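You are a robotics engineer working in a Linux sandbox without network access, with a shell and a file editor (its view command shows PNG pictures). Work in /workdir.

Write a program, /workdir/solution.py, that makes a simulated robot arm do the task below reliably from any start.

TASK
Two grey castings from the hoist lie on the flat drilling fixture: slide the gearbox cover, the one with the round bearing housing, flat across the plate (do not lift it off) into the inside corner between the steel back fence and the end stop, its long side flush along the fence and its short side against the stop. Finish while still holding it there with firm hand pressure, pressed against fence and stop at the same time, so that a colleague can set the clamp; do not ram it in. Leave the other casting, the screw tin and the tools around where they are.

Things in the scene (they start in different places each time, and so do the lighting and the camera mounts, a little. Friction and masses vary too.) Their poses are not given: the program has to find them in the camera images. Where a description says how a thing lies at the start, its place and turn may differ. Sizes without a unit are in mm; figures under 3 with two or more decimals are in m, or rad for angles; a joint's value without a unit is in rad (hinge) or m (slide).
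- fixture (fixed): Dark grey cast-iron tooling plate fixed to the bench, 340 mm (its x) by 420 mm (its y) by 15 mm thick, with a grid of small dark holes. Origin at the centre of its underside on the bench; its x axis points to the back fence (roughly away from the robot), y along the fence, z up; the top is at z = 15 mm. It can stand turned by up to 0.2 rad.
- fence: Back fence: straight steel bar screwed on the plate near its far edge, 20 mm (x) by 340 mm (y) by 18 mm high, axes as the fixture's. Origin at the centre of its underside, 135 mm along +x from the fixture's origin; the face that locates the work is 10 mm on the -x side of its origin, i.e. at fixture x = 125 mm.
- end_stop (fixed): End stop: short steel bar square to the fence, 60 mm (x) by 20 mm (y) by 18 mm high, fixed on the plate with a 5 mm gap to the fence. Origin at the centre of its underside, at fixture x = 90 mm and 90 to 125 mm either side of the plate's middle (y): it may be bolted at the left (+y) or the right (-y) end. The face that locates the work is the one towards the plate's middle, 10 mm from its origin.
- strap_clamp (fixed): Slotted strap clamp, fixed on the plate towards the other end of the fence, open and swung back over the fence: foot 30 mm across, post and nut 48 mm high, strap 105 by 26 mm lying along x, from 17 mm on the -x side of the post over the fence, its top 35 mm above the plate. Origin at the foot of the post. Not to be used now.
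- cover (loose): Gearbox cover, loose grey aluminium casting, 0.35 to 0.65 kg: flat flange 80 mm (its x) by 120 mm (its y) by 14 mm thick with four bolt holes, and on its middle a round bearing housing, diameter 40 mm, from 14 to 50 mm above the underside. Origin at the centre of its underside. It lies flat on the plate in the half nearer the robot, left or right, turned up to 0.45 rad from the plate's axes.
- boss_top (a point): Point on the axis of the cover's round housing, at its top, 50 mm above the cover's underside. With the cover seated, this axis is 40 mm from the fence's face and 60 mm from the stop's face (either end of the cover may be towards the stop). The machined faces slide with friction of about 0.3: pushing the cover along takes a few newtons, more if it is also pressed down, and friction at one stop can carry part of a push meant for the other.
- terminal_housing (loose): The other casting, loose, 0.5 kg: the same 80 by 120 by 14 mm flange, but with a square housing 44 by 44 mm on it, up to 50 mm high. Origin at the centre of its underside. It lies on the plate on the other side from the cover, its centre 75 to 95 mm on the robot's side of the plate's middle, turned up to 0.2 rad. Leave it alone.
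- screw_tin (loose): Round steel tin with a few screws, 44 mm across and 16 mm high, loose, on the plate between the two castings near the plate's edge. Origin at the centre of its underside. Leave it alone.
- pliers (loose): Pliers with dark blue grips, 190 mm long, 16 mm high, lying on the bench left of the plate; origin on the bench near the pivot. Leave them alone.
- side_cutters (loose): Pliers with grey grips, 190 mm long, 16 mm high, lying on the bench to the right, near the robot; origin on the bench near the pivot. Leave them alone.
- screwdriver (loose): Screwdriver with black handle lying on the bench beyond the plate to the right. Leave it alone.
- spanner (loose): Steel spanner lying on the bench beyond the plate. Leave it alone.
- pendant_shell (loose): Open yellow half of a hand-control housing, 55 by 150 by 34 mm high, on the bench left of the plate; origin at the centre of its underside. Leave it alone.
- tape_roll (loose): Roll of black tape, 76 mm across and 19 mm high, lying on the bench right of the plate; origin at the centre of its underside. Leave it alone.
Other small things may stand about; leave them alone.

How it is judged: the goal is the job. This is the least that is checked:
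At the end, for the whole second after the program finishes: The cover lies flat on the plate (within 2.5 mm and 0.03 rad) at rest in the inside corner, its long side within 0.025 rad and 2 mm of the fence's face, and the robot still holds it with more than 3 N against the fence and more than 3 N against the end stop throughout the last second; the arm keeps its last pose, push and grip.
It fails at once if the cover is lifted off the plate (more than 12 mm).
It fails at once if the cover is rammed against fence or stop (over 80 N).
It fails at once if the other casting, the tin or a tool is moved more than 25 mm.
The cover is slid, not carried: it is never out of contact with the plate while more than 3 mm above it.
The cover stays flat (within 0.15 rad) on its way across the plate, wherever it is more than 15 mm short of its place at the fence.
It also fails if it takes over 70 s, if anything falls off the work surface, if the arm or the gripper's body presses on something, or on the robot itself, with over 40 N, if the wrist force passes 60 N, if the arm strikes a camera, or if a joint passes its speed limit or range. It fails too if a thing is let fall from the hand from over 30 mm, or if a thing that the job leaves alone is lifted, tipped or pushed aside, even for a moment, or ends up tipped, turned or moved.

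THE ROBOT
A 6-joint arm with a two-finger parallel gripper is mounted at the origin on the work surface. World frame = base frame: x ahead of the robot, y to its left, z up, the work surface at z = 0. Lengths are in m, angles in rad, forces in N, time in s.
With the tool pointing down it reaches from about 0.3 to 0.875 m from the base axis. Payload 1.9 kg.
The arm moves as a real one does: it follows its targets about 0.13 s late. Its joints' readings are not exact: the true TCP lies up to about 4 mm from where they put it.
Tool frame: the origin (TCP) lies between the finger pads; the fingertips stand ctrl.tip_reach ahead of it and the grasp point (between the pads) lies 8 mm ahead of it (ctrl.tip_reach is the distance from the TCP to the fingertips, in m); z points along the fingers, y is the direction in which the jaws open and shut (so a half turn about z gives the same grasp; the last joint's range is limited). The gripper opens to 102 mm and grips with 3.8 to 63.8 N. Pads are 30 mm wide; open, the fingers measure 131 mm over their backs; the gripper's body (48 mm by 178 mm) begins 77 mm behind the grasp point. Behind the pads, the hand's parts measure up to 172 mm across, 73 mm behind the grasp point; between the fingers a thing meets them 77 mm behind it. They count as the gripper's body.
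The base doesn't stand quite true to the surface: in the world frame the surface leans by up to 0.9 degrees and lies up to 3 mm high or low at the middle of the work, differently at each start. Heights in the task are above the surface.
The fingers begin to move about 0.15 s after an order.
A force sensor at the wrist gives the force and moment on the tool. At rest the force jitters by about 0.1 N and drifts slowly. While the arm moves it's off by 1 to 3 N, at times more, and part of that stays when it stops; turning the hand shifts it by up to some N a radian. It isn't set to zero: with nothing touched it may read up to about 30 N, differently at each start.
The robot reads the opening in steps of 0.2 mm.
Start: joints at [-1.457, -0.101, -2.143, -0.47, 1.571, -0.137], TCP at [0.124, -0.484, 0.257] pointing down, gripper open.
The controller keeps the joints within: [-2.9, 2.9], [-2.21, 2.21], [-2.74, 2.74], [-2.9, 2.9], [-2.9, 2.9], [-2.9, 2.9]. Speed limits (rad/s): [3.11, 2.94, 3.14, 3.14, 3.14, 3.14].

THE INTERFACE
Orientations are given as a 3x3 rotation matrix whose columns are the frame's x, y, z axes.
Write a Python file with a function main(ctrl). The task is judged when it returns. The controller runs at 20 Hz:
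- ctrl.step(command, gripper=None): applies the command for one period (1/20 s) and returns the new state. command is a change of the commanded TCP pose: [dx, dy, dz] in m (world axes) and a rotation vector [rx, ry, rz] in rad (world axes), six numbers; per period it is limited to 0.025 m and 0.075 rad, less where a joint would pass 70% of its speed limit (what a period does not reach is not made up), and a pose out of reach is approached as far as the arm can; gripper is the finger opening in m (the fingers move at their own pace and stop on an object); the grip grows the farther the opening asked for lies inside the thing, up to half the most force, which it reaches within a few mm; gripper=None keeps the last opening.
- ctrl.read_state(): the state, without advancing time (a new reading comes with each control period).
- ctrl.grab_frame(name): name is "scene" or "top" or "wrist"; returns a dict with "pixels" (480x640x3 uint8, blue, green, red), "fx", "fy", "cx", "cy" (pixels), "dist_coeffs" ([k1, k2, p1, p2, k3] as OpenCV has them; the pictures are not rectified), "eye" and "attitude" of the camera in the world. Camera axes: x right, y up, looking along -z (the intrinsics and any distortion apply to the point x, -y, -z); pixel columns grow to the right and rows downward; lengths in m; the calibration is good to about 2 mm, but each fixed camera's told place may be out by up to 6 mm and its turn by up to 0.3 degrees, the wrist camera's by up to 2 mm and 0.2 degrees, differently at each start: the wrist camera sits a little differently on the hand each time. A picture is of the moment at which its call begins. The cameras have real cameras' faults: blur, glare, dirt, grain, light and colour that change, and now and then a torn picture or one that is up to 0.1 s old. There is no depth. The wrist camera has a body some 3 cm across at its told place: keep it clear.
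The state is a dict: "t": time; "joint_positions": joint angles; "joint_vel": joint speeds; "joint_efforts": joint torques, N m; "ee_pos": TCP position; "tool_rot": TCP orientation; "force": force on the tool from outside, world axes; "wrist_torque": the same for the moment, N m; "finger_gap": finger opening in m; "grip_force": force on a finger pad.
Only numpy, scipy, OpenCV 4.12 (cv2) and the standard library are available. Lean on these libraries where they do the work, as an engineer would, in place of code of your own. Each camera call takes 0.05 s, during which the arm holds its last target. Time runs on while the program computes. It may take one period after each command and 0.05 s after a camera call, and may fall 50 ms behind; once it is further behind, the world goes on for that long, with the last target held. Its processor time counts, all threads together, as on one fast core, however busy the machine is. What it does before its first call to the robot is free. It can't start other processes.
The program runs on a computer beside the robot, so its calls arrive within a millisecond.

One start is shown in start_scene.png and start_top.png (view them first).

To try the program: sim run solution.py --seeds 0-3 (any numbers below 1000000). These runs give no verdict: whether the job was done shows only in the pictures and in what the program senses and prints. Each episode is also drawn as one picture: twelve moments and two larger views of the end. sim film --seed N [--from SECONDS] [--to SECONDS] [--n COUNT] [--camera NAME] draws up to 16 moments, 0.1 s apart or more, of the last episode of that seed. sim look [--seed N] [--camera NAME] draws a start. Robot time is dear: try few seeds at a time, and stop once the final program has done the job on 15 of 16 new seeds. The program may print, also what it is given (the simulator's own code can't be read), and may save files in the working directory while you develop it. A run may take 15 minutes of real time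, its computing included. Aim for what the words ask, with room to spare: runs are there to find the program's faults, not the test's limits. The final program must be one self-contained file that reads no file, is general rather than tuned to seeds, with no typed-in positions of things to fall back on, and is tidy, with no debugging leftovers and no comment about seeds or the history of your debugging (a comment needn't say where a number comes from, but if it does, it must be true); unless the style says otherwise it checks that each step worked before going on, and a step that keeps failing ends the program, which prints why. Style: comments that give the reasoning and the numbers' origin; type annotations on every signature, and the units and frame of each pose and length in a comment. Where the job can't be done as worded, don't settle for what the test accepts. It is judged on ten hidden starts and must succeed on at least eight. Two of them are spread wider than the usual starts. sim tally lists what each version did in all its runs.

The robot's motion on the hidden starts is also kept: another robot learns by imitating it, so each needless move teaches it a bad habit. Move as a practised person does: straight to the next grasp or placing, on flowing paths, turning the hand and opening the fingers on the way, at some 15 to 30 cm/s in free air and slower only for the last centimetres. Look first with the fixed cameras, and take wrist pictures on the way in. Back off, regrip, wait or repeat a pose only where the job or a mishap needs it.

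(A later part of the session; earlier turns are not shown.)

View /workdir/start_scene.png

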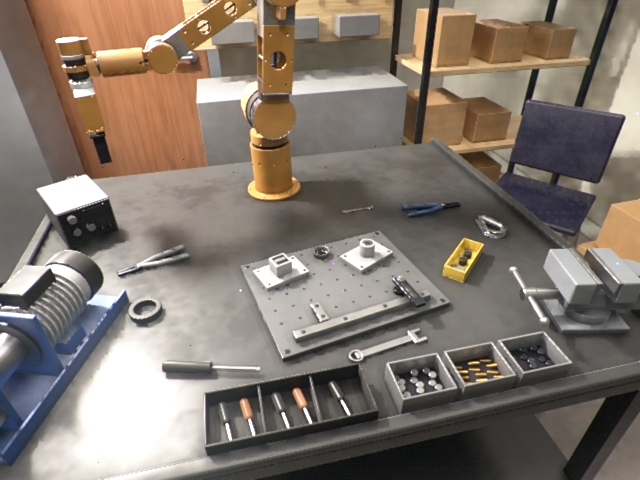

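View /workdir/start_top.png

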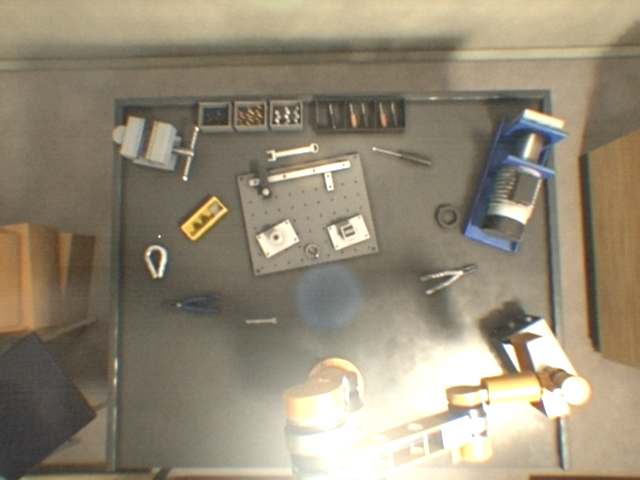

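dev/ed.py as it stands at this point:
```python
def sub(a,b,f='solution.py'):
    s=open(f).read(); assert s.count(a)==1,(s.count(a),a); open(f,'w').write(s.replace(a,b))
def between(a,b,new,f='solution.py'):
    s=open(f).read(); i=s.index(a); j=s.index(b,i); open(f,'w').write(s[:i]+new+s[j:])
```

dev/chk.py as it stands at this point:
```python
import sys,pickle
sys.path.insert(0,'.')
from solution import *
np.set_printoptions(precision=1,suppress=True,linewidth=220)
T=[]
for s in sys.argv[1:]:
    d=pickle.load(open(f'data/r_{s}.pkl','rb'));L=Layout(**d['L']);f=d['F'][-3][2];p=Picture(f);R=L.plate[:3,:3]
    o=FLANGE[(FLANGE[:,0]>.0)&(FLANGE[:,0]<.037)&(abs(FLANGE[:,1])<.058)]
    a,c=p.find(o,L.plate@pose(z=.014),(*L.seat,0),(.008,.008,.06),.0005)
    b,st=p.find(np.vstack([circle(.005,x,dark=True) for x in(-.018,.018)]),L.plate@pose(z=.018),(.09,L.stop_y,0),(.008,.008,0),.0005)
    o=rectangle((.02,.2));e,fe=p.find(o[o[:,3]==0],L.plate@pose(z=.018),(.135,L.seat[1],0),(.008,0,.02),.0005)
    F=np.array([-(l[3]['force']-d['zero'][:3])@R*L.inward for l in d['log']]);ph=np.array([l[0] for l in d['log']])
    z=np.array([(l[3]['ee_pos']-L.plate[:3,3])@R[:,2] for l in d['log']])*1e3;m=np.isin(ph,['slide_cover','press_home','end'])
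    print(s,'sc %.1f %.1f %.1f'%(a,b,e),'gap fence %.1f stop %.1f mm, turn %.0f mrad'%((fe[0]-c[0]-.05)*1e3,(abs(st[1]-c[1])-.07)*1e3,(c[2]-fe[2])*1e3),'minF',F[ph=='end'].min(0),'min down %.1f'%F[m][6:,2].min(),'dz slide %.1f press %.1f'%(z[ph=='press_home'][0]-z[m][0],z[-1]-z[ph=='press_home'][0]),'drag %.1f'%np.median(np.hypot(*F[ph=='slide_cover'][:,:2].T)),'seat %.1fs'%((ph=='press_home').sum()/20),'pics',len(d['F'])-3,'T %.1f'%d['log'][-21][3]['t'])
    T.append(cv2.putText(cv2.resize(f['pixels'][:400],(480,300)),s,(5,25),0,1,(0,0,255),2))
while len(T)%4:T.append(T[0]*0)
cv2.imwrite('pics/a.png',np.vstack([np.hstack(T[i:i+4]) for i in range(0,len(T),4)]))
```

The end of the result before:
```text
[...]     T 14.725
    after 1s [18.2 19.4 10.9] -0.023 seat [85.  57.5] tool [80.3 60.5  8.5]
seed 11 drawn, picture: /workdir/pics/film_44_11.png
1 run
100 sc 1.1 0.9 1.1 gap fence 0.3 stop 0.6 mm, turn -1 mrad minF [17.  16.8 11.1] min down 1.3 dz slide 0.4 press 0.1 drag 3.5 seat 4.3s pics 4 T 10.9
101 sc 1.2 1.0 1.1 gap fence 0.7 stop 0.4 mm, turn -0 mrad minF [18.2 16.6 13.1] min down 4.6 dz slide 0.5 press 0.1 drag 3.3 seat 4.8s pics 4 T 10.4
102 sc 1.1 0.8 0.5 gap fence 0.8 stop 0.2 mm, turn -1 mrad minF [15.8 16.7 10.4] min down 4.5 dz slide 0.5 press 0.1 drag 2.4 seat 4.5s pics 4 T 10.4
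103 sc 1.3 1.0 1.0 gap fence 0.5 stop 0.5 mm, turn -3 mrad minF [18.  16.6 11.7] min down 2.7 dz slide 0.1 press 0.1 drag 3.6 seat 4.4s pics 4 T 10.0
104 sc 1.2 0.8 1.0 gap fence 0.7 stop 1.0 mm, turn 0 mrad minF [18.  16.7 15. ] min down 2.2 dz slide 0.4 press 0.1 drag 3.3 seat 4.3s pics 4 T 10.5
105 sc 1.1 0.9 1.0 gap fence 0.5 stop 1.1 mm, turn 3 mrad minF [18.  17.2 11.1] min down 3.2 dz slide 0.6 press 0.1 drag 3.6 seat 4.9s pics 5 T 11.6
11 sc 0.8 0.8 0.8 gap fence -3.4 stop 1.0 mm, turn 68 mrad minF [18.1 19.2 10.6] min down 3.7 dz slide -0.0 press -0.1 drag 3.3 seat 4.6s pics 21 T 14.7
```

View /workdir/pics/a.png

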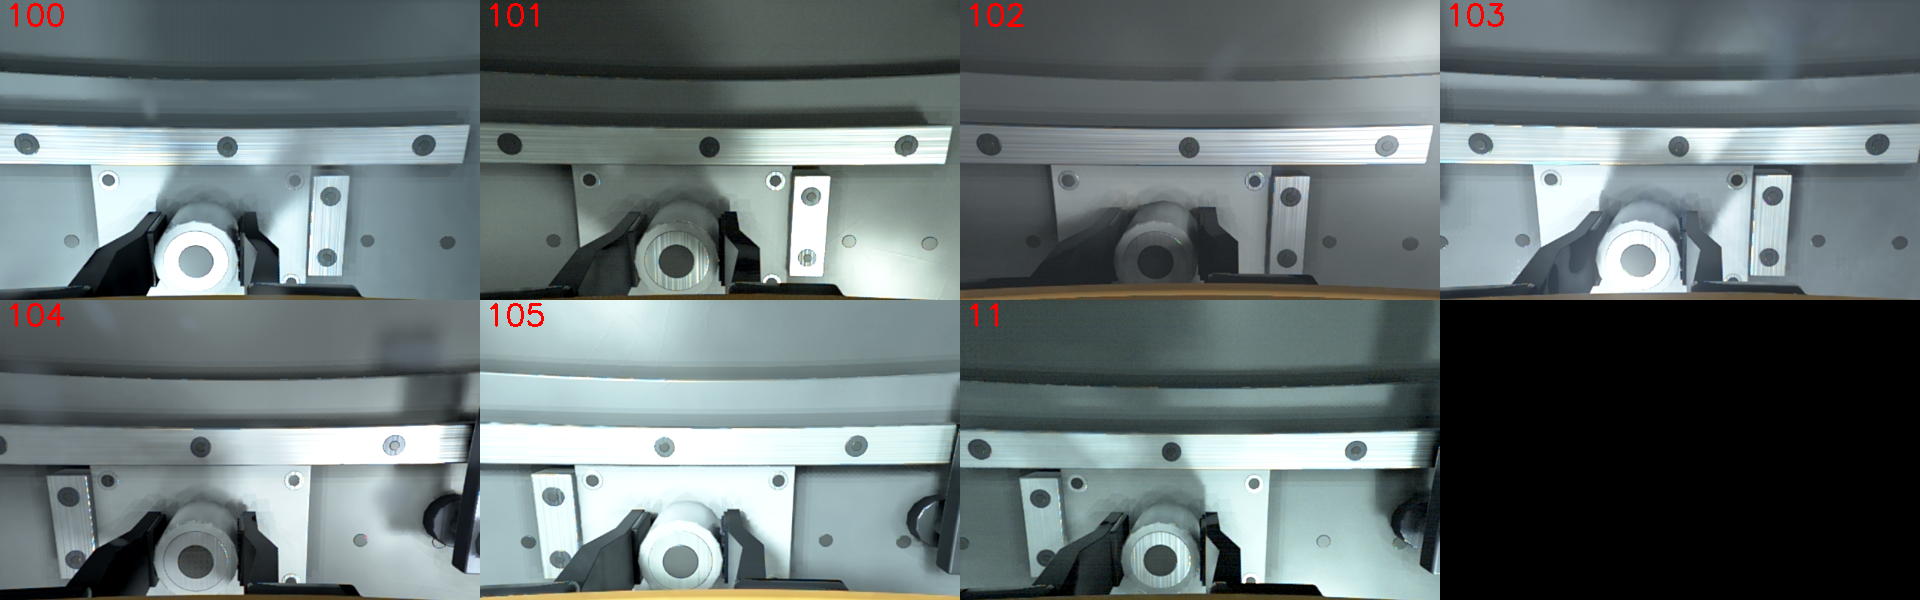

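```bash
cd /workdir; for dz in -0.006 -0.009 -0.012; do sed "s/f=d\['F'\]\[-3\]/L.plate=L.plate@pose(z=$dz);f=d['F'][-3]/" dev/chk.py > dev/chk2.py; python3 dev/chk2.py 11 | cut -c1-70; done; awk 'length>100' solution.py; sed -n '1,85p;170,300p;355,400p;450,640p' solution.py
```

```text
11 sc 1.3 1.0 1.1 gap fence 0.3 stop -0.5 mm, turn 3 mrad minF [18.1 1
11 sc 1.2 0.9 1.2 gap fence 0.5 stop 0.8 mm, turn 2 mrad minF [18.1 19
11 sc 0.9 0.4 1.3 gap fence -3.1 stop -12.2 mm, turn -72 mrad minF [18
"""Slide the gearbox cover into the corner of the drilling fixture and hold it there.

1. A fixed camera finds the plate, the end stop, both castings and the tin.
2. The hand swings in one curve down to the cover's round housing. Wrist pictures taken on the
   way fix the plate (by its hole grid) and the cover relative to the hand, which cancels the
   errors of the fixed cameras, of the joint readings and of the leaning base.
3. The fingers grip the housing, since a finger on the flange would come between it and a bar.
4. Pressed lightly down, the cover slides round the obstacles and is turned square on the way.
5. The wrist force guides the last millimetres and sets the pressure on fence and stop.

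Units: m, rad, N and s unless noted. A pose is a 4x4 matrix.
Frames: world   the robot's base.
        plate   the fixture's axes (x to the fence), origin in the middle of the plate's TOP.
        casting the middle of the flange's underside, y along the long side.
A "place" is (x, y, turn) in the plate frame.
"""
from dataclasses import dataclass, replace
from operator import itemgetter
from typing import Any

import cv2
import numpy as np
from scipy.interpolate import BPoly
from scipy.optimize import least_squares, minimize
from scipy.spatial.transform import Rotation

Array = np.ndarray

# Sizes from the task description (m; plate or casting frame).
PLATE_SIZE, PLATE_THICKNESS = (0.340, 0.420), 0.015
FENCE_SIZE, FENCE_X = (0.020, 0.340), 0.135
STOP_SIZE, STOP_X, STOP_MEAN_Y = (0.060, 0.020), 0.090, 0.1075
BAR_HEIGHT = 0.018
FLANGE_SIZE, FLANGE_HEIGHT = (0.080, 0.120), 0.014
BOSS_RADIUS, SQUARE_SIZE, HOUSING_HEIGHT = 0.020, (0.044, 0.044), 0.050
TIN_RADIUS, TIN_HEIGHT = 0.022, 0.016
CLAMP_FOOT, CLAMP_HEIGHT = 0.034, 0.048  # the foot, widened to the strap's 17 mm overhang

# Details of the parts, measured in rectified pictures (m; plate or casting frame).
HOLE_PITCH, HOLE_RADIUS = 0.045, 0.0037
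HOLE_FIRST, HOLE_LAST = np.array([-0.150, -0.180]), np.array([0.075, 0.180])
BOLT_X, BOLT_Y, BOLT_RADIUS = 0.031, 0.051, 0.0033
BORE_RADIUS = 0.0085
SLOT_SIZE, SLOT_X = (0.011, 0.032), 0.010
NUT_RADIUS, CLAMP_X = 0.011, 0.090
READOUT = 0.020  # s from the wrist camera's first row to its last, fitted to moving pictures

# Motion.
PERIOD = 0.05  # s, the controller's 20 Hz
AIR_SPEED, AIR_ACCEL = 0.28, 0.5  # m/s, m/s^2
DESCENT_BRAKING = 0.16  # m/s^2; gentle, so that the wrist pictures are taken at under 0.2 m/s
SLIDE_SPEED, SLIDE_ACCEL = 0.15, 0.25  # m/s, m/s^2
ENTRY_SPEED = 0.02  # m/s at the end of the slide
FENCE_SPEED, STOP_SPEED = 0.004, 0.008  # m/s on meeting each bar; the arm is softer sideways
FULL_OPENING = 0.102  # m
TIP_CLEARANCE = 0.006  # m, fingertips over the flange: a low grip tips the cover least
ENTRY_GAP = 0.010  # m from each bar where the slide ends and the force takes over
BERTH = 0.020  # m to keep from the things that are to be left alone

# Forces.
SLIDE_DOWN = 6.0  # N; twice the sensor's error in motion, so the cover is never pulled up
TOUCH_PUSH = 9.0  # N; more than sliding (4 N) and the sensor's error (3 N) account for
# The pads push 17 mm above the flange's top edge, which tips the cover with 0.3 N m;
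# HOLD_DOWN and the weight, 40 mm behind that edge, answer with over 0.55 N m.
HOLD_DOWN = 12.0  # N
# Friction of 0.3 can take 5 N of a push at the plate and 5 N at the other bar, and the sensor
# can be 3 N out: that still leaves 5 N on each bar.
HOLD_PUSH = 18.0  # N towards each bar
# Measured in contact, the arm takes about 30 N/mm along a line pointing outward and down, at
# most 5 N/mm across it, and 65 N m/rad about z. Each gain times its stiffness is about 2.5/s,
# which is stable with the arm's 0.13 s lag.
STIFF_OUT, STIFF_DOWN = 0.65, 0.76  # that line's direction
YIELD, STIFF_YIELD = 0.0005, 0.00008  # m/s per N of force error
TURN_YIELD = 0.04  # rad/s per N m
LEVELLING = 1.5  # rad/s per rad that the hand leans

HAND_DOWN = np.diag([1.0, -1.0, -1.0, 1.0])  # tool in a casting's frame: jaws along the long side


class StepFailed(Exception):
    """A step did not work; the message says why."""


# ---------------------------------------------------------------------------------- geometry

    def __init__(self, frame: dict[str, Any]) -> None:
        self.grey = cv2.cvtColor(frame["pixels"].astype(np.float32), cv2.COLOR_BGR2GRAY)
        self.matrix = np.array([[frame["fx"], 0, frame["cx"]],
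                                [0, frame["fy"], frame["cy"]], [0, 0, 1]])
        self.distortion = np.asarray(frame["dist_coeffs"], float)
        self.camera = np.eye(4)  # world pose, with OpenCV's axes (y down, z ahead)
        self.camera[:3, :3] = np.asarray(frame["attitude"]) * (1, -1, -1)
        self.camera[:3, 3] = frame["eye"]

    def plan_view(self, plane: Array, half: Array, cell: float) -> Array:
        """The xy plane of a world pose seen from above: rows along x, columns along y,
        half[0] and half[1] cells of the given size (m) to either side of the origin."""
        local = np.linalg.solve(self.camera, plane @ pose(*(-half * cell)))[:3]
        cell_to_ray = np.c_[local[:, 1] * cell, local[:, 0] * cell, local[:, 3]]
        maps = cv2.initUndistortRectifyMap(
            self.matrix, self.distortion, np.linalg.inv(cell_to_ray), np.eye(3),
            (int(2 * half[1] + 1), int(2 * half[0] + 1)), cv2.CV_32FC1)
        return cv2.remap(self.grey, *maps, cv2.INTER_LINEAR, borderMode=cv2.BORDER_REPLICATE)

    def edges(self, plane: Array, half: Array, cell: float) -> Array:
        """Gradient of a plan view over its local strength, so that an edge counts alike in
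        glare and in shade. The floor, from the median gradient, keeps grain from counting."""
        view = cv2.GaussianBlur(self.plan_view(plane, half, cell), (0, 0), 0.7)
        along_x, along_y = np.gradient(view)
        power = along_x ** 2 + along_y ** 2
        strength = np.sqrt(cv2.GaussianBlur(power, (0, 0), 1.5) + 4 * np.median(power) + 0.25)
        return np.dstack([along_x / strength, along_y / strength])

    def find(self, outline: Array, plane: Array, guess: Array | tuple[float, float, float],
             reach: tuple[float, float, float], cell: float = 0.003) -> tuple[float, Array]:
        """Best fit of an outline lying in the xy plane of a world pose, within reach of a guess.

        Guess, reach and result are (m, m, rad) in that plane; the default cell (m) is about a
        fixed camera's pixel. The score is about 1 for a clear outline and 0 for none."""
        # Turns are tried in steps that move the outline's far end by one cell.
        radius = np.hypot(*outline[:, :2].T).max()
        turns = guess[2] + np.linspace(-reach[2], reach[2],
                                       2 * int(np.ceil(reach[2] * radius / cell)) + 1)
        spins = [pose(turn=turn)[:2, :2].T for turn in turns]
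        # Seen in the plane, whatever stands above it is shifted away from the camera.
        eye = np.linalg.solve(plane, self.camera)[:3, 3]
        parallax = (guess[:2] - eye[:2]) * outline[:, 4:] / (eye[2] - outline[:, 4:])
        cells = [np.rint((outline[:, :2] @ spin + parallax) / cell).astype(int) for spin in spins]
        body = np.abs(cells).max(axis=(0, 1)) + 2
        play = np.ceil(np.array(reach[:2]) / cell).astype(int)
        edges = self.edges(plane @ pose(*guess[:2]), body + play, cell)

        trials = []
        for turn, spin, where in zip(turns, spins, cells):
            template = np.zeros((*(2 * body + 1), 2), np.float32)
            np.add.at(template, tuple((where + body).T), outline[:, 2:4] @ spin)
            _, score, _, peak = cv2.minMaxLoc(cv2.matchTemplate(edges, template, cv2.TM_CCORR))
            trials.append((score, peak[1] - play[0], peak[0] - play[1], turn * radius / cell))

        def misfit(trial: Array) -> float:
            """Minus the score of a shift and turn, all three measured in cells."""
            spin = pose(turn=trial[2] * cell / radius)[:2, :2].T
            where = (outline[:, :2] @ spin + parallax) / cell + trial[:2] + body + play
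            seen = cv2.remap(edges, np.float32(where[None, :, ::-1]), None, cv2.INTER_LINEAR)
            return -float(np.sum(seen[0] * (outline[:, 2:4] @ spin))) / len(outline)

        start = np.array(max(trials)[1:])
        fit = minimize(misfit, start, method="Nelder-Mead", options={
            "initial_simplex": np.vstack([start, start + 0.5 * np.eye(3)]),
            "xatol": 0.05, "fatol": 0.002, "maxfev": 80})
        return -fit.fun, fit.x * (cell, cell, cell / radius) + (guess[0], guess[1], 0)


@dataclass
class Layout:
    """Where things are."""
    plate: Array  # world pose
    cover: Array  # place
    other: Array  # place of the other casting
    tin: Array  # place
    clamp: Array  # place
    stop_y: float  # m, plate frame

    @property
    def inward(self) -> Array:
        """Signs of the directions (plate frame) into fence, stop and plate."""
        return np.array([1.0, np.sign(self.stop_y), -1.0])

    @property
    def seat(self) -> Array:
        """x, y (m, plate frame) of the cover when it touches both bars."""
        return np.array([FENCE_X - (FENCE_SIZE[0] + FLANGE_SIZE[0]) / 2,
                         self.stop_y - self.inward[1] * (STOP_SIZE[1] + FLANGE_SIZE[1]) / 2])


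def read_layout(picture: Picture) -> tuple[float, Layout]:
    """The layout in a fixed camera's picture, and how sure it is (1 or more: beyond doubt)."""
    # The search spans the arm's reach ahead. The plate's rim tells the fence from other bars.
    fence = rectangle(FENCE_SIZE, FENCE_X)
    bars = pose(z=PLATE_THICKNESS + BAR_HEIGHT)
    _, rough = picture.find(np.vstack([fence, fence, rectangle(PLATE_SIZE, z=-BAR_HEIGHT)]),
                            bars, (0.53, 0, 0), (0.17, 0.25, 0.3), cell=0.006)
    fence_score, exact = picture.find(fence, bars, rough, (0.015, 0.02, 0.03))
    plate = pose(*exact, z=PLATE_THICKNESS)

    def level(height: float) -> Array:
        """World pose of the plane at a height (m) over the plate."""
        return plate @ pose(z=height)

    def castings(side: int) -> tuple[float, float, Array, Array]:
        """Supposing the cover is on this side (sign of plate y): the score of the housings'
        marks, that of the weaker casting, and the places of the cover and the other casting."""
        flanges = level(FLANGE_HEIGHT)
        cover_score, cover = picture.find(np.vstack([FLANGE, BORE]), flanges,
                                          (-0.05, side * 0.09, 0), (0.09, 0.09, 0.85))
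        other_score, other = picture.find(np.vstack([FLANGE, SLOTS]), flanges,
                                          (-0.085, -side * 0.12, 0), (0.02, 0.06, 0.35))
        marks = sum(picture.find(mark, flanges, place, (0, 0, 0))[0]
                    for mark, place in ((BORE, cover), (SLOTS, other)))
        return marks, min(cover_score, other_score), cover, other

    # Cover and stop can each be on either side: try both, and note how clearly one wins.
    (wrong_marks, *_), (marks, casting_score, cover, other) = sorted(
        (castings(side) for side in (1, -1)), key=itemgetter(0))
    (wrong_stop, _), (stop_score, stop) = sorted(
        (picture.find(rectangle(STOP_SIZE), level(BAR_HEIGHT), (STOP_X, side * STOP_MEAN_Y, 0),
                      (0.003, 0.03, 0)) for side in (1, -1)), key=itemgetter(0))
    _, tin = picture.find(TIN_RIM, level(TIN_HEIGHT), (-0.13, 0, 0), (0.025, 0.05, 0))
    _, clamp = picture.find(circle(NUT_RADIUS), level(CLAMP_HEIGHT),
                            (CLAMP_X, -np.sign(stop[1]) * STOP_MEAN_Y, 0), (0.006, 0.04, 0))
    # Each divisor is about half of what a clear picture scores.
    sureness = min(fence_score / 0.6, casting_score / 0.5,
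                   (stop_score - wrong_stop) / 0.3, (marks - wrong_marks) / 0.5)
    return sureness, Layout(plate, cover, other, tin * (1, 1, 0), clamp * (1, 1, 0), stop[1])


    holes -= delay * (velocity @ guess[:3, :3])
    _, turn, shift = cv2.solvePnP(holes[agree], pixels[agree], picture.matrix, None,
                                  cv2.Rodrigues(local[:3, :3])[0], local[:3, 3:].copy(), True)
    return picture.camera @ moved(np.eye(4), np.r_[shift.ravel(), turn.ravel()])


def sight(picture: Picture, layout: Layout, velocity: Array, by_grid: bool) -> Layout | None:
    """The layout as a wrist picture shows it, or None if that does not show the round-bored
    cover in its place. Velocity is the hand's (m/s, world)."""
    if by_grid:
        plate = locate_plate(picture, layout.plate, velocity)
        if plate is None:
            return None
    else:
        # Where glare hides the holes, the cover itself gives the plate's sideways error. The
        # height stays unknown, so it is taken 3 mm high: the safe side for the fingertips.
        plate = layout.plate @ pose(z=0.003)
        _, seen = picture.find(np.vstack([FLANGE, BORE]), plate @ pose(z=FLANGE_HEIGHT),
                               layout.cover, (0.025, 0.025, 0.04), cell=0.0015)
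        plate = plate @ pose(*seen) @ np.linalg.inv(pose(*layout.cover))
    level = plate @ pose(z=FLANGE_HEIGHT)
    flange, cover = picture.find(FLANGE, level, layout.cover, (0.010, 0.010, 0.04), cell=0.001)
    bore, _ = picture.find(BORE, level, cover, (0.001, 0.001, 0), cell=0.001)
    # Both score 0.7 to 1.4 on the cover, blurred or overexposed.
    return replace(layout, plate=plate, cover=cover) if flange > 0.4 and bore > 0.5 else None


def consensus(sightings: list[Layout]) -> tuple[int, Layout]:
    """Size and mean of the largest group of sightings that put the plate within 2.5 mm.

    A stale picture from the moving hand is out by more than that. Ties go to the latest."""
    groups = [[other for other in sightings
               if np.linalg.norm(other.plate[:3, 3] - one.plate[:3, 3]) < 0.0025]
              for one in reversed(sightings)]
    group = max(groups, key=len)
    change = np.mean([difference(one.plate, group[0].plate) for one in group], axis=0)
    return len(group), replace(group[0], plate=moved(group[0].plate, change),
                               cover=np.median([one.cover for one in group], axis=0))


# ---------------------------------------------------------------------------------- planning

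def gaps(places: Array, boxes: Array) -> Array:
    """Gap (m, negative for overlap) between the flange at each place and each box.

    A box is a place and a size (m). The gap is the widest along the four edge normals."""
    return places


# ------------------------------------------------------------------------------------ motion

class Arm:
    """The robot, driven by absolute poses."""

    def __init__(self, ctrl: Any) -> None:
        self.ctrl = ctrl
        self.state = ctrl.read_state()
        self.target = self.tool  # commanded world pose of the TCP
        self.velocity = np.zeros(3)  # m/s, world; measured
        self.zero = np.zeros(6)  # the wrist's reading with nothing touched

    @property
    def tool(self) -> Array:
        """Measured world pose of the TCP."""
        return np.vstack([np.c_[self.state["tool_rot"], self.state["ee_pos"]], (0, 0, 0, 1)])

    @property
    def wrench(self) -> Array:
        """Raw force (N) and moment (N m) on the tool, world axes."""
        return np.r_[self.state["force"], self.state["wrist_torque"]]

    def go(self, target: Array, opening: float | None = None) -> None:
        """Head for a world pose of the TCP, and a finger opening (m), for one period."""
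        change = difference(target, self.target)
        # Stay inside the controller's 0.025 m and 0.075 rad, since it drops what is over.
        change /= max(1, np.linalg.norm(change[:3]) / 0.024, np.linalg.norm(change[3:]) / 0.07)
        before, self.state = self.state, self.ctrl.step(change, gripper=opening)
        self.velocity = (self.state["ee_pos"] - before["ee_pos"]) / (self.state["t"] - before["t"])
        self.target = moved(self.target, change)

    def grasp_pose(self, plate: Array, place: Array) -> Array:
        """World pose of the TCP holding the housing of a cover at a place on a plate."""
        height = FLANGE_HEIGHT + TIP_CLEARANCE + self.ctrl.tip_reach
        return plate @ pose(*place, z=height) @ HAND_DOWN

    def load(self, layout: Layout) -> tuple[Array, float]:
        """The hand's push (N) towards fence, stop and plate, and the moment (N m) on the hand
        about the plate's z."""
        force, moment = (self.wrench - self.zero).reshape(2, 3) @ layout.plate[:3, :3]
        return -force * layout.inward, moment[2]


def reach_for_cover(arm: Arm, layout: Layout) -> Layout:
    """Swing down astride the housing, looking on the way; return the corrected layout."""
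    start, goal = arm.target, arm.grasp_pose(layout.plate, layout.cover)
    # The curve stays at the start's height over the clutter and ends straight down. It bows
    # outward where a straight line would graze the arm's 0.3 m inner limit.
    over = np.r_[goal[:2, 3], start[2, 3]]
    middle = (start[:3, 3] + over) / 2
    middle[:2] *= max(1, 0.45 / np.hypot(*middle[:2]))
    points = bezier(np.array([start[:3, 3], middle, over, (over + goal[:3, 3]) / 2,
                              goal[:3, 3]]), 200)
    lengths = arc_lengths(points)
    swing = difference(goal, start)[3:]

    looks = [0.18, 0.145, 0.11, 0.08]  # m of path left at each picture; two that agree will do
    gate = 0.05  # m of path left with the fingertips still 20 mm over the housing
    sightings: list[Layout] = []
    agreeing, waited = 0, 0
    correction, wanted = np.zeros(6), np.zeros(6)  # of the goal, as difference() gives it
    left, speed = lengths[-1], 0.0
    while left > 0:
        # After a few more pictures at the gate, a single sighting has to do.
        sure = agreeing >= (2 if waited < 4 else 1)
        look = bool(looks) and left <= looks[0] and agreeing < 3
        speed = min(speed + AIR_ACCEL * PERIOD, AIR_SPEED, np.sqrt(2 * DESCENT_BRAKING * left))
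        # A picture holds the target for a period, so the step before it covers two.
        left = max(left - speed * PERIOD * (2 if look else 1), 0 if sure else gate)
        done = lengths[-1] - left
        correction += 0.25 * (wanted - correction)
        change = np.r_[point_at(done, lengths, points) - start[:3, 3],
                       swing * ease(done / (lengths[-1] - 0.12))]
        # The fingers close in to 15 mm off the housing once they can hide nothing.
        arm.go(moved(moved(start, change), correction),
               2 * (BOSS_RADIUS + 0.015) if left < gate else None)
        if left >= gate:
            arm.zero = arm.wrench
        elif np.linalg.norm(arm.load(layout)[0]) > TOUCH_PUSH:
            raise StepFailed("the fingers met something on the way down")
        waiting = not sure and left <= gate
        waited += waiting
        if waited > 15:
            raise StepFailed("the wrist camera does not show the cover where it was expected")
        if look or waiting:
            looks = looks[1:]
            sighting = sight(Picture(arm.ctrl.grab_frame("wrist")), layout, arm.velocity,
                             by_grid=waited <= 4)
            if sighting is not None:
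                sightings.append(sighting)
                agreeing, seen = consensus(sightings)
                wanted = difference(arm.grasp_pose(seen.plate, seen.cover), goal)
    return consensus(sightings)[1]


def grip_cover(arm: Arm, layout: Layout) -> None:
    """Close on the housing, and zero the wrist sensor while the fingers are still clear."""
    goal = arm.grasp_pose(layout.plate, layout.cover)
    free = [arm.wrench]
    for _ in range(40):
        # 10 mm inside the housing gives the full grip, half of 63.8 N.
        arm.go(goal, 2 * BOSS_RADIUS - 0.010)
        if arm.state["finger_gap"] > 2 * BOSS_RADIUS + 0.006 and arm.state["grip_force"] < 0.5:
            free.append(arm.wrench)
        if arm.state["grip_force"] > 20:
            break
    arm.zero = np.mean(free[-3:], axis=0)
    check_grip(arm)


def check_grip(arm: Arm) -> None:
    """Fail unless the fingers squeeze something as wide as the round housing."""
    gap, grip = arm.state["finger_gap"], arm.state["grip_force"]
    if abs(gap - 2 * BOSS_RADIUS) > 0.003 or grip < 8:
        raise StepFailed(f"the housing is not in the grip ({gap * 1000:.1f} mm, {grip:.0f} N)")


def take_cover(arm: Arm, layout: Layout) -> Layout:
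    """Get hold of the cover, with one more try after a miss; return the corrected layout."""
    try:
        seen = reach_for_cover(arm, layout)
        grip_cover(arm, seen)
    except StepFailed as failure:
        print(f"Trying again: {failure}.")
        low = arm.tool
        # The fingers get 0.35 s to let go; then the hand rises 0.17 m for a fresh look.
        for time in np.arange(-0.35, 1.05, PERIOD):
            arm.go(pose(z=0.17 * ease(time)) @ low, FULL_OPENING)
        seen = reach_for_cover(arm, layout)
        grip_cover(arm, seen)
    return seen


def slide_cover(arm: Arm, layout: Layout, places: Array) -> None:
    """Slide the cover along the planned places, keeping it pressed lightly on the plate."""
    # A turn counts as the way that the flange's ends travel.
    lengths = arc_lengths(places * (1, 1, FLANGE_SIZE[1] / 2))
    left, speed = lengths[-1], 0.0
    sink = 0.0  # m that the target lies below the height of the grasp
    while left > 0:
        push, _ = arm.load(layout)
        check_grip(arm)
        if np.hypot(*push[:2]) > 20:  # sliding takes about 0.3 * (6.5 N + SLIDE_DOWN) = 4 N
            raise StepFailed("the cover met something on its way across the plate")
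        sink += YIELD * (SLIDE_DOWN - push[2]) * PERIOD
        speed = min(speed + SLIDE_ACCEL * PERIOD, SLIDE_SPEED,
                    np.sqrt(ENTRY_SPEED ** 2 + 2 * SLIDE_ACCEL * left))
        left = max(left - speed * PERIOD, 0)
        arm.go(arm.grasp_pose(layout.plate @ pose(z=-sink),
                              point_at(lengths[-1] - left, lengths, places)))


def press_home(arm: Arm, layout: Layout) -> Array:
    """Ease the cover into the corner; return the steady push (N) on fence, stop and plate.

    It touches the stop, glides lightly along it to the fence, and only then is pressed: under a
    firm push at one bar, friction could hold it short of the other and pass for contact.
    All the while the hand gives way to the moment about z, which brings the long side flush."""
    axes = layout.plate[:3, :3] * layout.inward  # world directions into fence, stop and plate
    outward = arm.tool[:2, 3] / np.hypot(*arm.tool[:2, 3])
    stiff = np.r_[STIFF_OUT * outward, -STIFF_DOWN] @ axes
    corner_gain = YIELD * np.eye(3) + (STIFF_YIELD - YIELD) * np.outer(stiff, stiff)
    light = np.array([TOUCH_PUSH, TOUCH_PUSH, SLIDE_DOWN])
    firm = np.array([HOLD_PUSH, HOLD_PUSH, HOLD_DOWN])
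    at_stop = False
    firmness = 0.0  # from 0 for the light push to 1 for the firm one
    steady = 0.0  # s for which the push has been right
    for _ in range(round(15 / PERIOD)):  # seating takes about 5 s
        push, moment = arm.load(layout)
        check_grip(arm)
        short = (layout.seat - place_of(arm.tool, layout.plate)[:2]) * layout.inward[:2]  # m
        if short.min() < -0.012:  # three times the joint readings' error
            raise StepFailed("the cover passed its seat without meeting fence and stop")
        # A cover that bears on one corner only would give HOLD_PUSH * 0.06 m, about 1 N m.
        held = np.all(np.abs(firm - push) < (2, 2, 4)) and abs(moment) < 0.3
        steady = steady + PERIOD if held else 0.0
        if steady > 0.26:  # twice the arm's lag
            if short.max() > 0.008:  # twice the joint readings' error
                raise StepFailed("the cover jammed short of the corner")
            return push

        at_stop = at_stop or push[1] > TOUCH_PUSH
        if at_stop:
            # The other two pushes follow, 0.2 s behind, as the fence is felt to push back.
            felt = np.interp(push[0], (TOUCH_PUSH, HOLD_PUSH - 2), (0, 1))
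            firmness += (felt - firmness) * PERIOD / 0.2
            lacking = light + (firm - light) * (1, firmness, firmness) - push
            velocity = corner_gain @ lacking
```

```bash
cd /workdir; cat > dev/e8.py <<'E'
from ed import *
sub('BOSS_RADIUS, SQUARE_SIZE, HOUSING_HEIGHT = 0.020, (0.044, 0.044), 0.050','BOSS_RADIUS, HOUSING_HEIGHT = 0.020, 0.050')
sub('gentle, so that the wrist pictures are taken at under 0.2 m/s','gentle, so that the wrist pictures blur little')
sub('Details of the parts, measured in rectified','Details of the parts, read off rectified')
sub('''# Measured in contact, the arm takes about 30 N/mm along a line pointing outward and down, at
# most 5 N/mm across it, and 65 N m/rad about z. Each gain times its stiffness is about 2.5/s,
# which is stable with the arm's 0.13 s lag.''','''# Estimated from small steps in contact, the arm takes about 30 N/mm along a line pointing
# outward and down, 5 N/mm or less across it, and 65 N m/rad about z. Each gain times its
# stiffness is about 2.5/s, which is stable with the arm's 0.13 s lag.''')
sub('# m to keep from the things that are to be left alone','# m that the sliding cover keeps from other things, where there is room')
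sub('which cancels the\n   errors','which cancels most\n   errors')
sub("The curve stays at the start's height over the clutter","The curve stays high over the clutter")
sub("""    def level(height""","""    # The other searches cover the part of the plate where each thing can be.
    def level(height""")
sub('''        waited += waiting
''','''        if waiting:
            waited, speed = waited + 1, 0.0
''')
sub("    agreeing, waited = 0, 0\n","    agreeing, waited = 0, 0  # sightings that agree, and pictures taken waiting at the gate\n")
sub("A stale picture from the moving hand is out by more than that. Ties go to the latest.","That drops a stale picture from the moving hand. Ties go to the latest sighting.")
E
python3 dev/e8.py; sim run solution.py --seeds 2000-2007 | grep -v -e printed
```

```text
seed 2000: ran (11.34 s, 0.14 s of it while the program computed)
  peaks (forces smoothed over 0.04 s; joint_speed as a share of its limit): {'wrist_N': 30.77, 'joint_speed': 0.28}
    Holding the cover: 19 N towards the fence, 17 N towards the stop, 12 N down.
seed 2001: ran (11.5 s, 0.2 s of it while the program computed)
  peaks (forces smoothed over 0.04 s; joint_speed as a share of its limit): {'wrist_N': 29.69, 'joint_speed': 0.27}
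    Holding the cover: 19 N towards the fence, 17 N towards the stop, 14 N down.
seed 2002: ran (10.96 s, 0.16 s of it while the program computed)
  peaks (forces smoothed over 0.04 s; joint_speed as a share of its limit): {'wrist_N': 30.56, 'joint_speed': 0.26}
    Holding the cover: 17 N towards the fence, 17 N towards the stop, 11 N down.
seed 2003: ran (11.57 s, 0.17 s of it while the program computed)
  peaks (forces smoothed over 0.04 s; joint_speed as a share of its limit): {'wrist_N': 30.16, 'joint_speed': 0.24}
    Holding the cover: 20 N towards the fence, 17 N towards the stop, 15 N down.
seed 2004: ran (11.52 s, 0.12 s of it while the program computed)
  peaks (forces smoothed over 0.04 s; joint_speed as a share of its limit): {'wrist_N': 34.43, 'joint_speed': 0.32}
    Holding the cover: 17 N towards the fence, 17 N towards the stop, 10 N down.
seed 2005: ran (11.96 s, 0.16 s of it while the program computed)
  peaks (forces smoothed over 0.04 s; joint_speed as a share of its limit): {'wrist_N': 32.46, 'joint_speed': 0.24}
    Holding the cover: 19 N towards the fence, 17 N towards the stop, 14 N down.
seed 2006: ran (10.3 s, 0.15 s of it while the program computed)
  peaks (forces smoothed over 0.04 s; joint_speed as a share of its limit): {'wrist_N': 29.69, 'joint_speed': 0.23}
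    Holding the cover: 16 N towards the fence, 16 N towards the stop, 9 N down.
seed 2007: ran (12.12 s, 0.17 s of it while the program computed)
  peaks (forces smoothed over 0.04 s; joint_speed as a share of its limit): {'wrist_N': 33.7, 'joint_speed': 0.4}
    Holding the cover: 20 N towards the fence, 17 N towards the stop, 15 N down.
seed 2000 drawn, picture: /workdir/pics/film_52_2000.png
seed 2001 drawn, picture: /workdir/pics/film_52_2001.png
seed 2002 drawn, picture: /workdir/pics/film_52_2002.png
seed 2003 drawn, picture: /workdir/pics/film_52_2003.png
seed 2004 drawn, picture: /workdir/pics/film_52_2004.png
seed 2005 drawn, picture: /workdir/pics/film_52_2005.png
seed 2006 drawn, picture: /workdir/pics/film_52_2006.png
seed 2007 drawn, picture: /workdir/pics/film_52_2007.png
8 run
```

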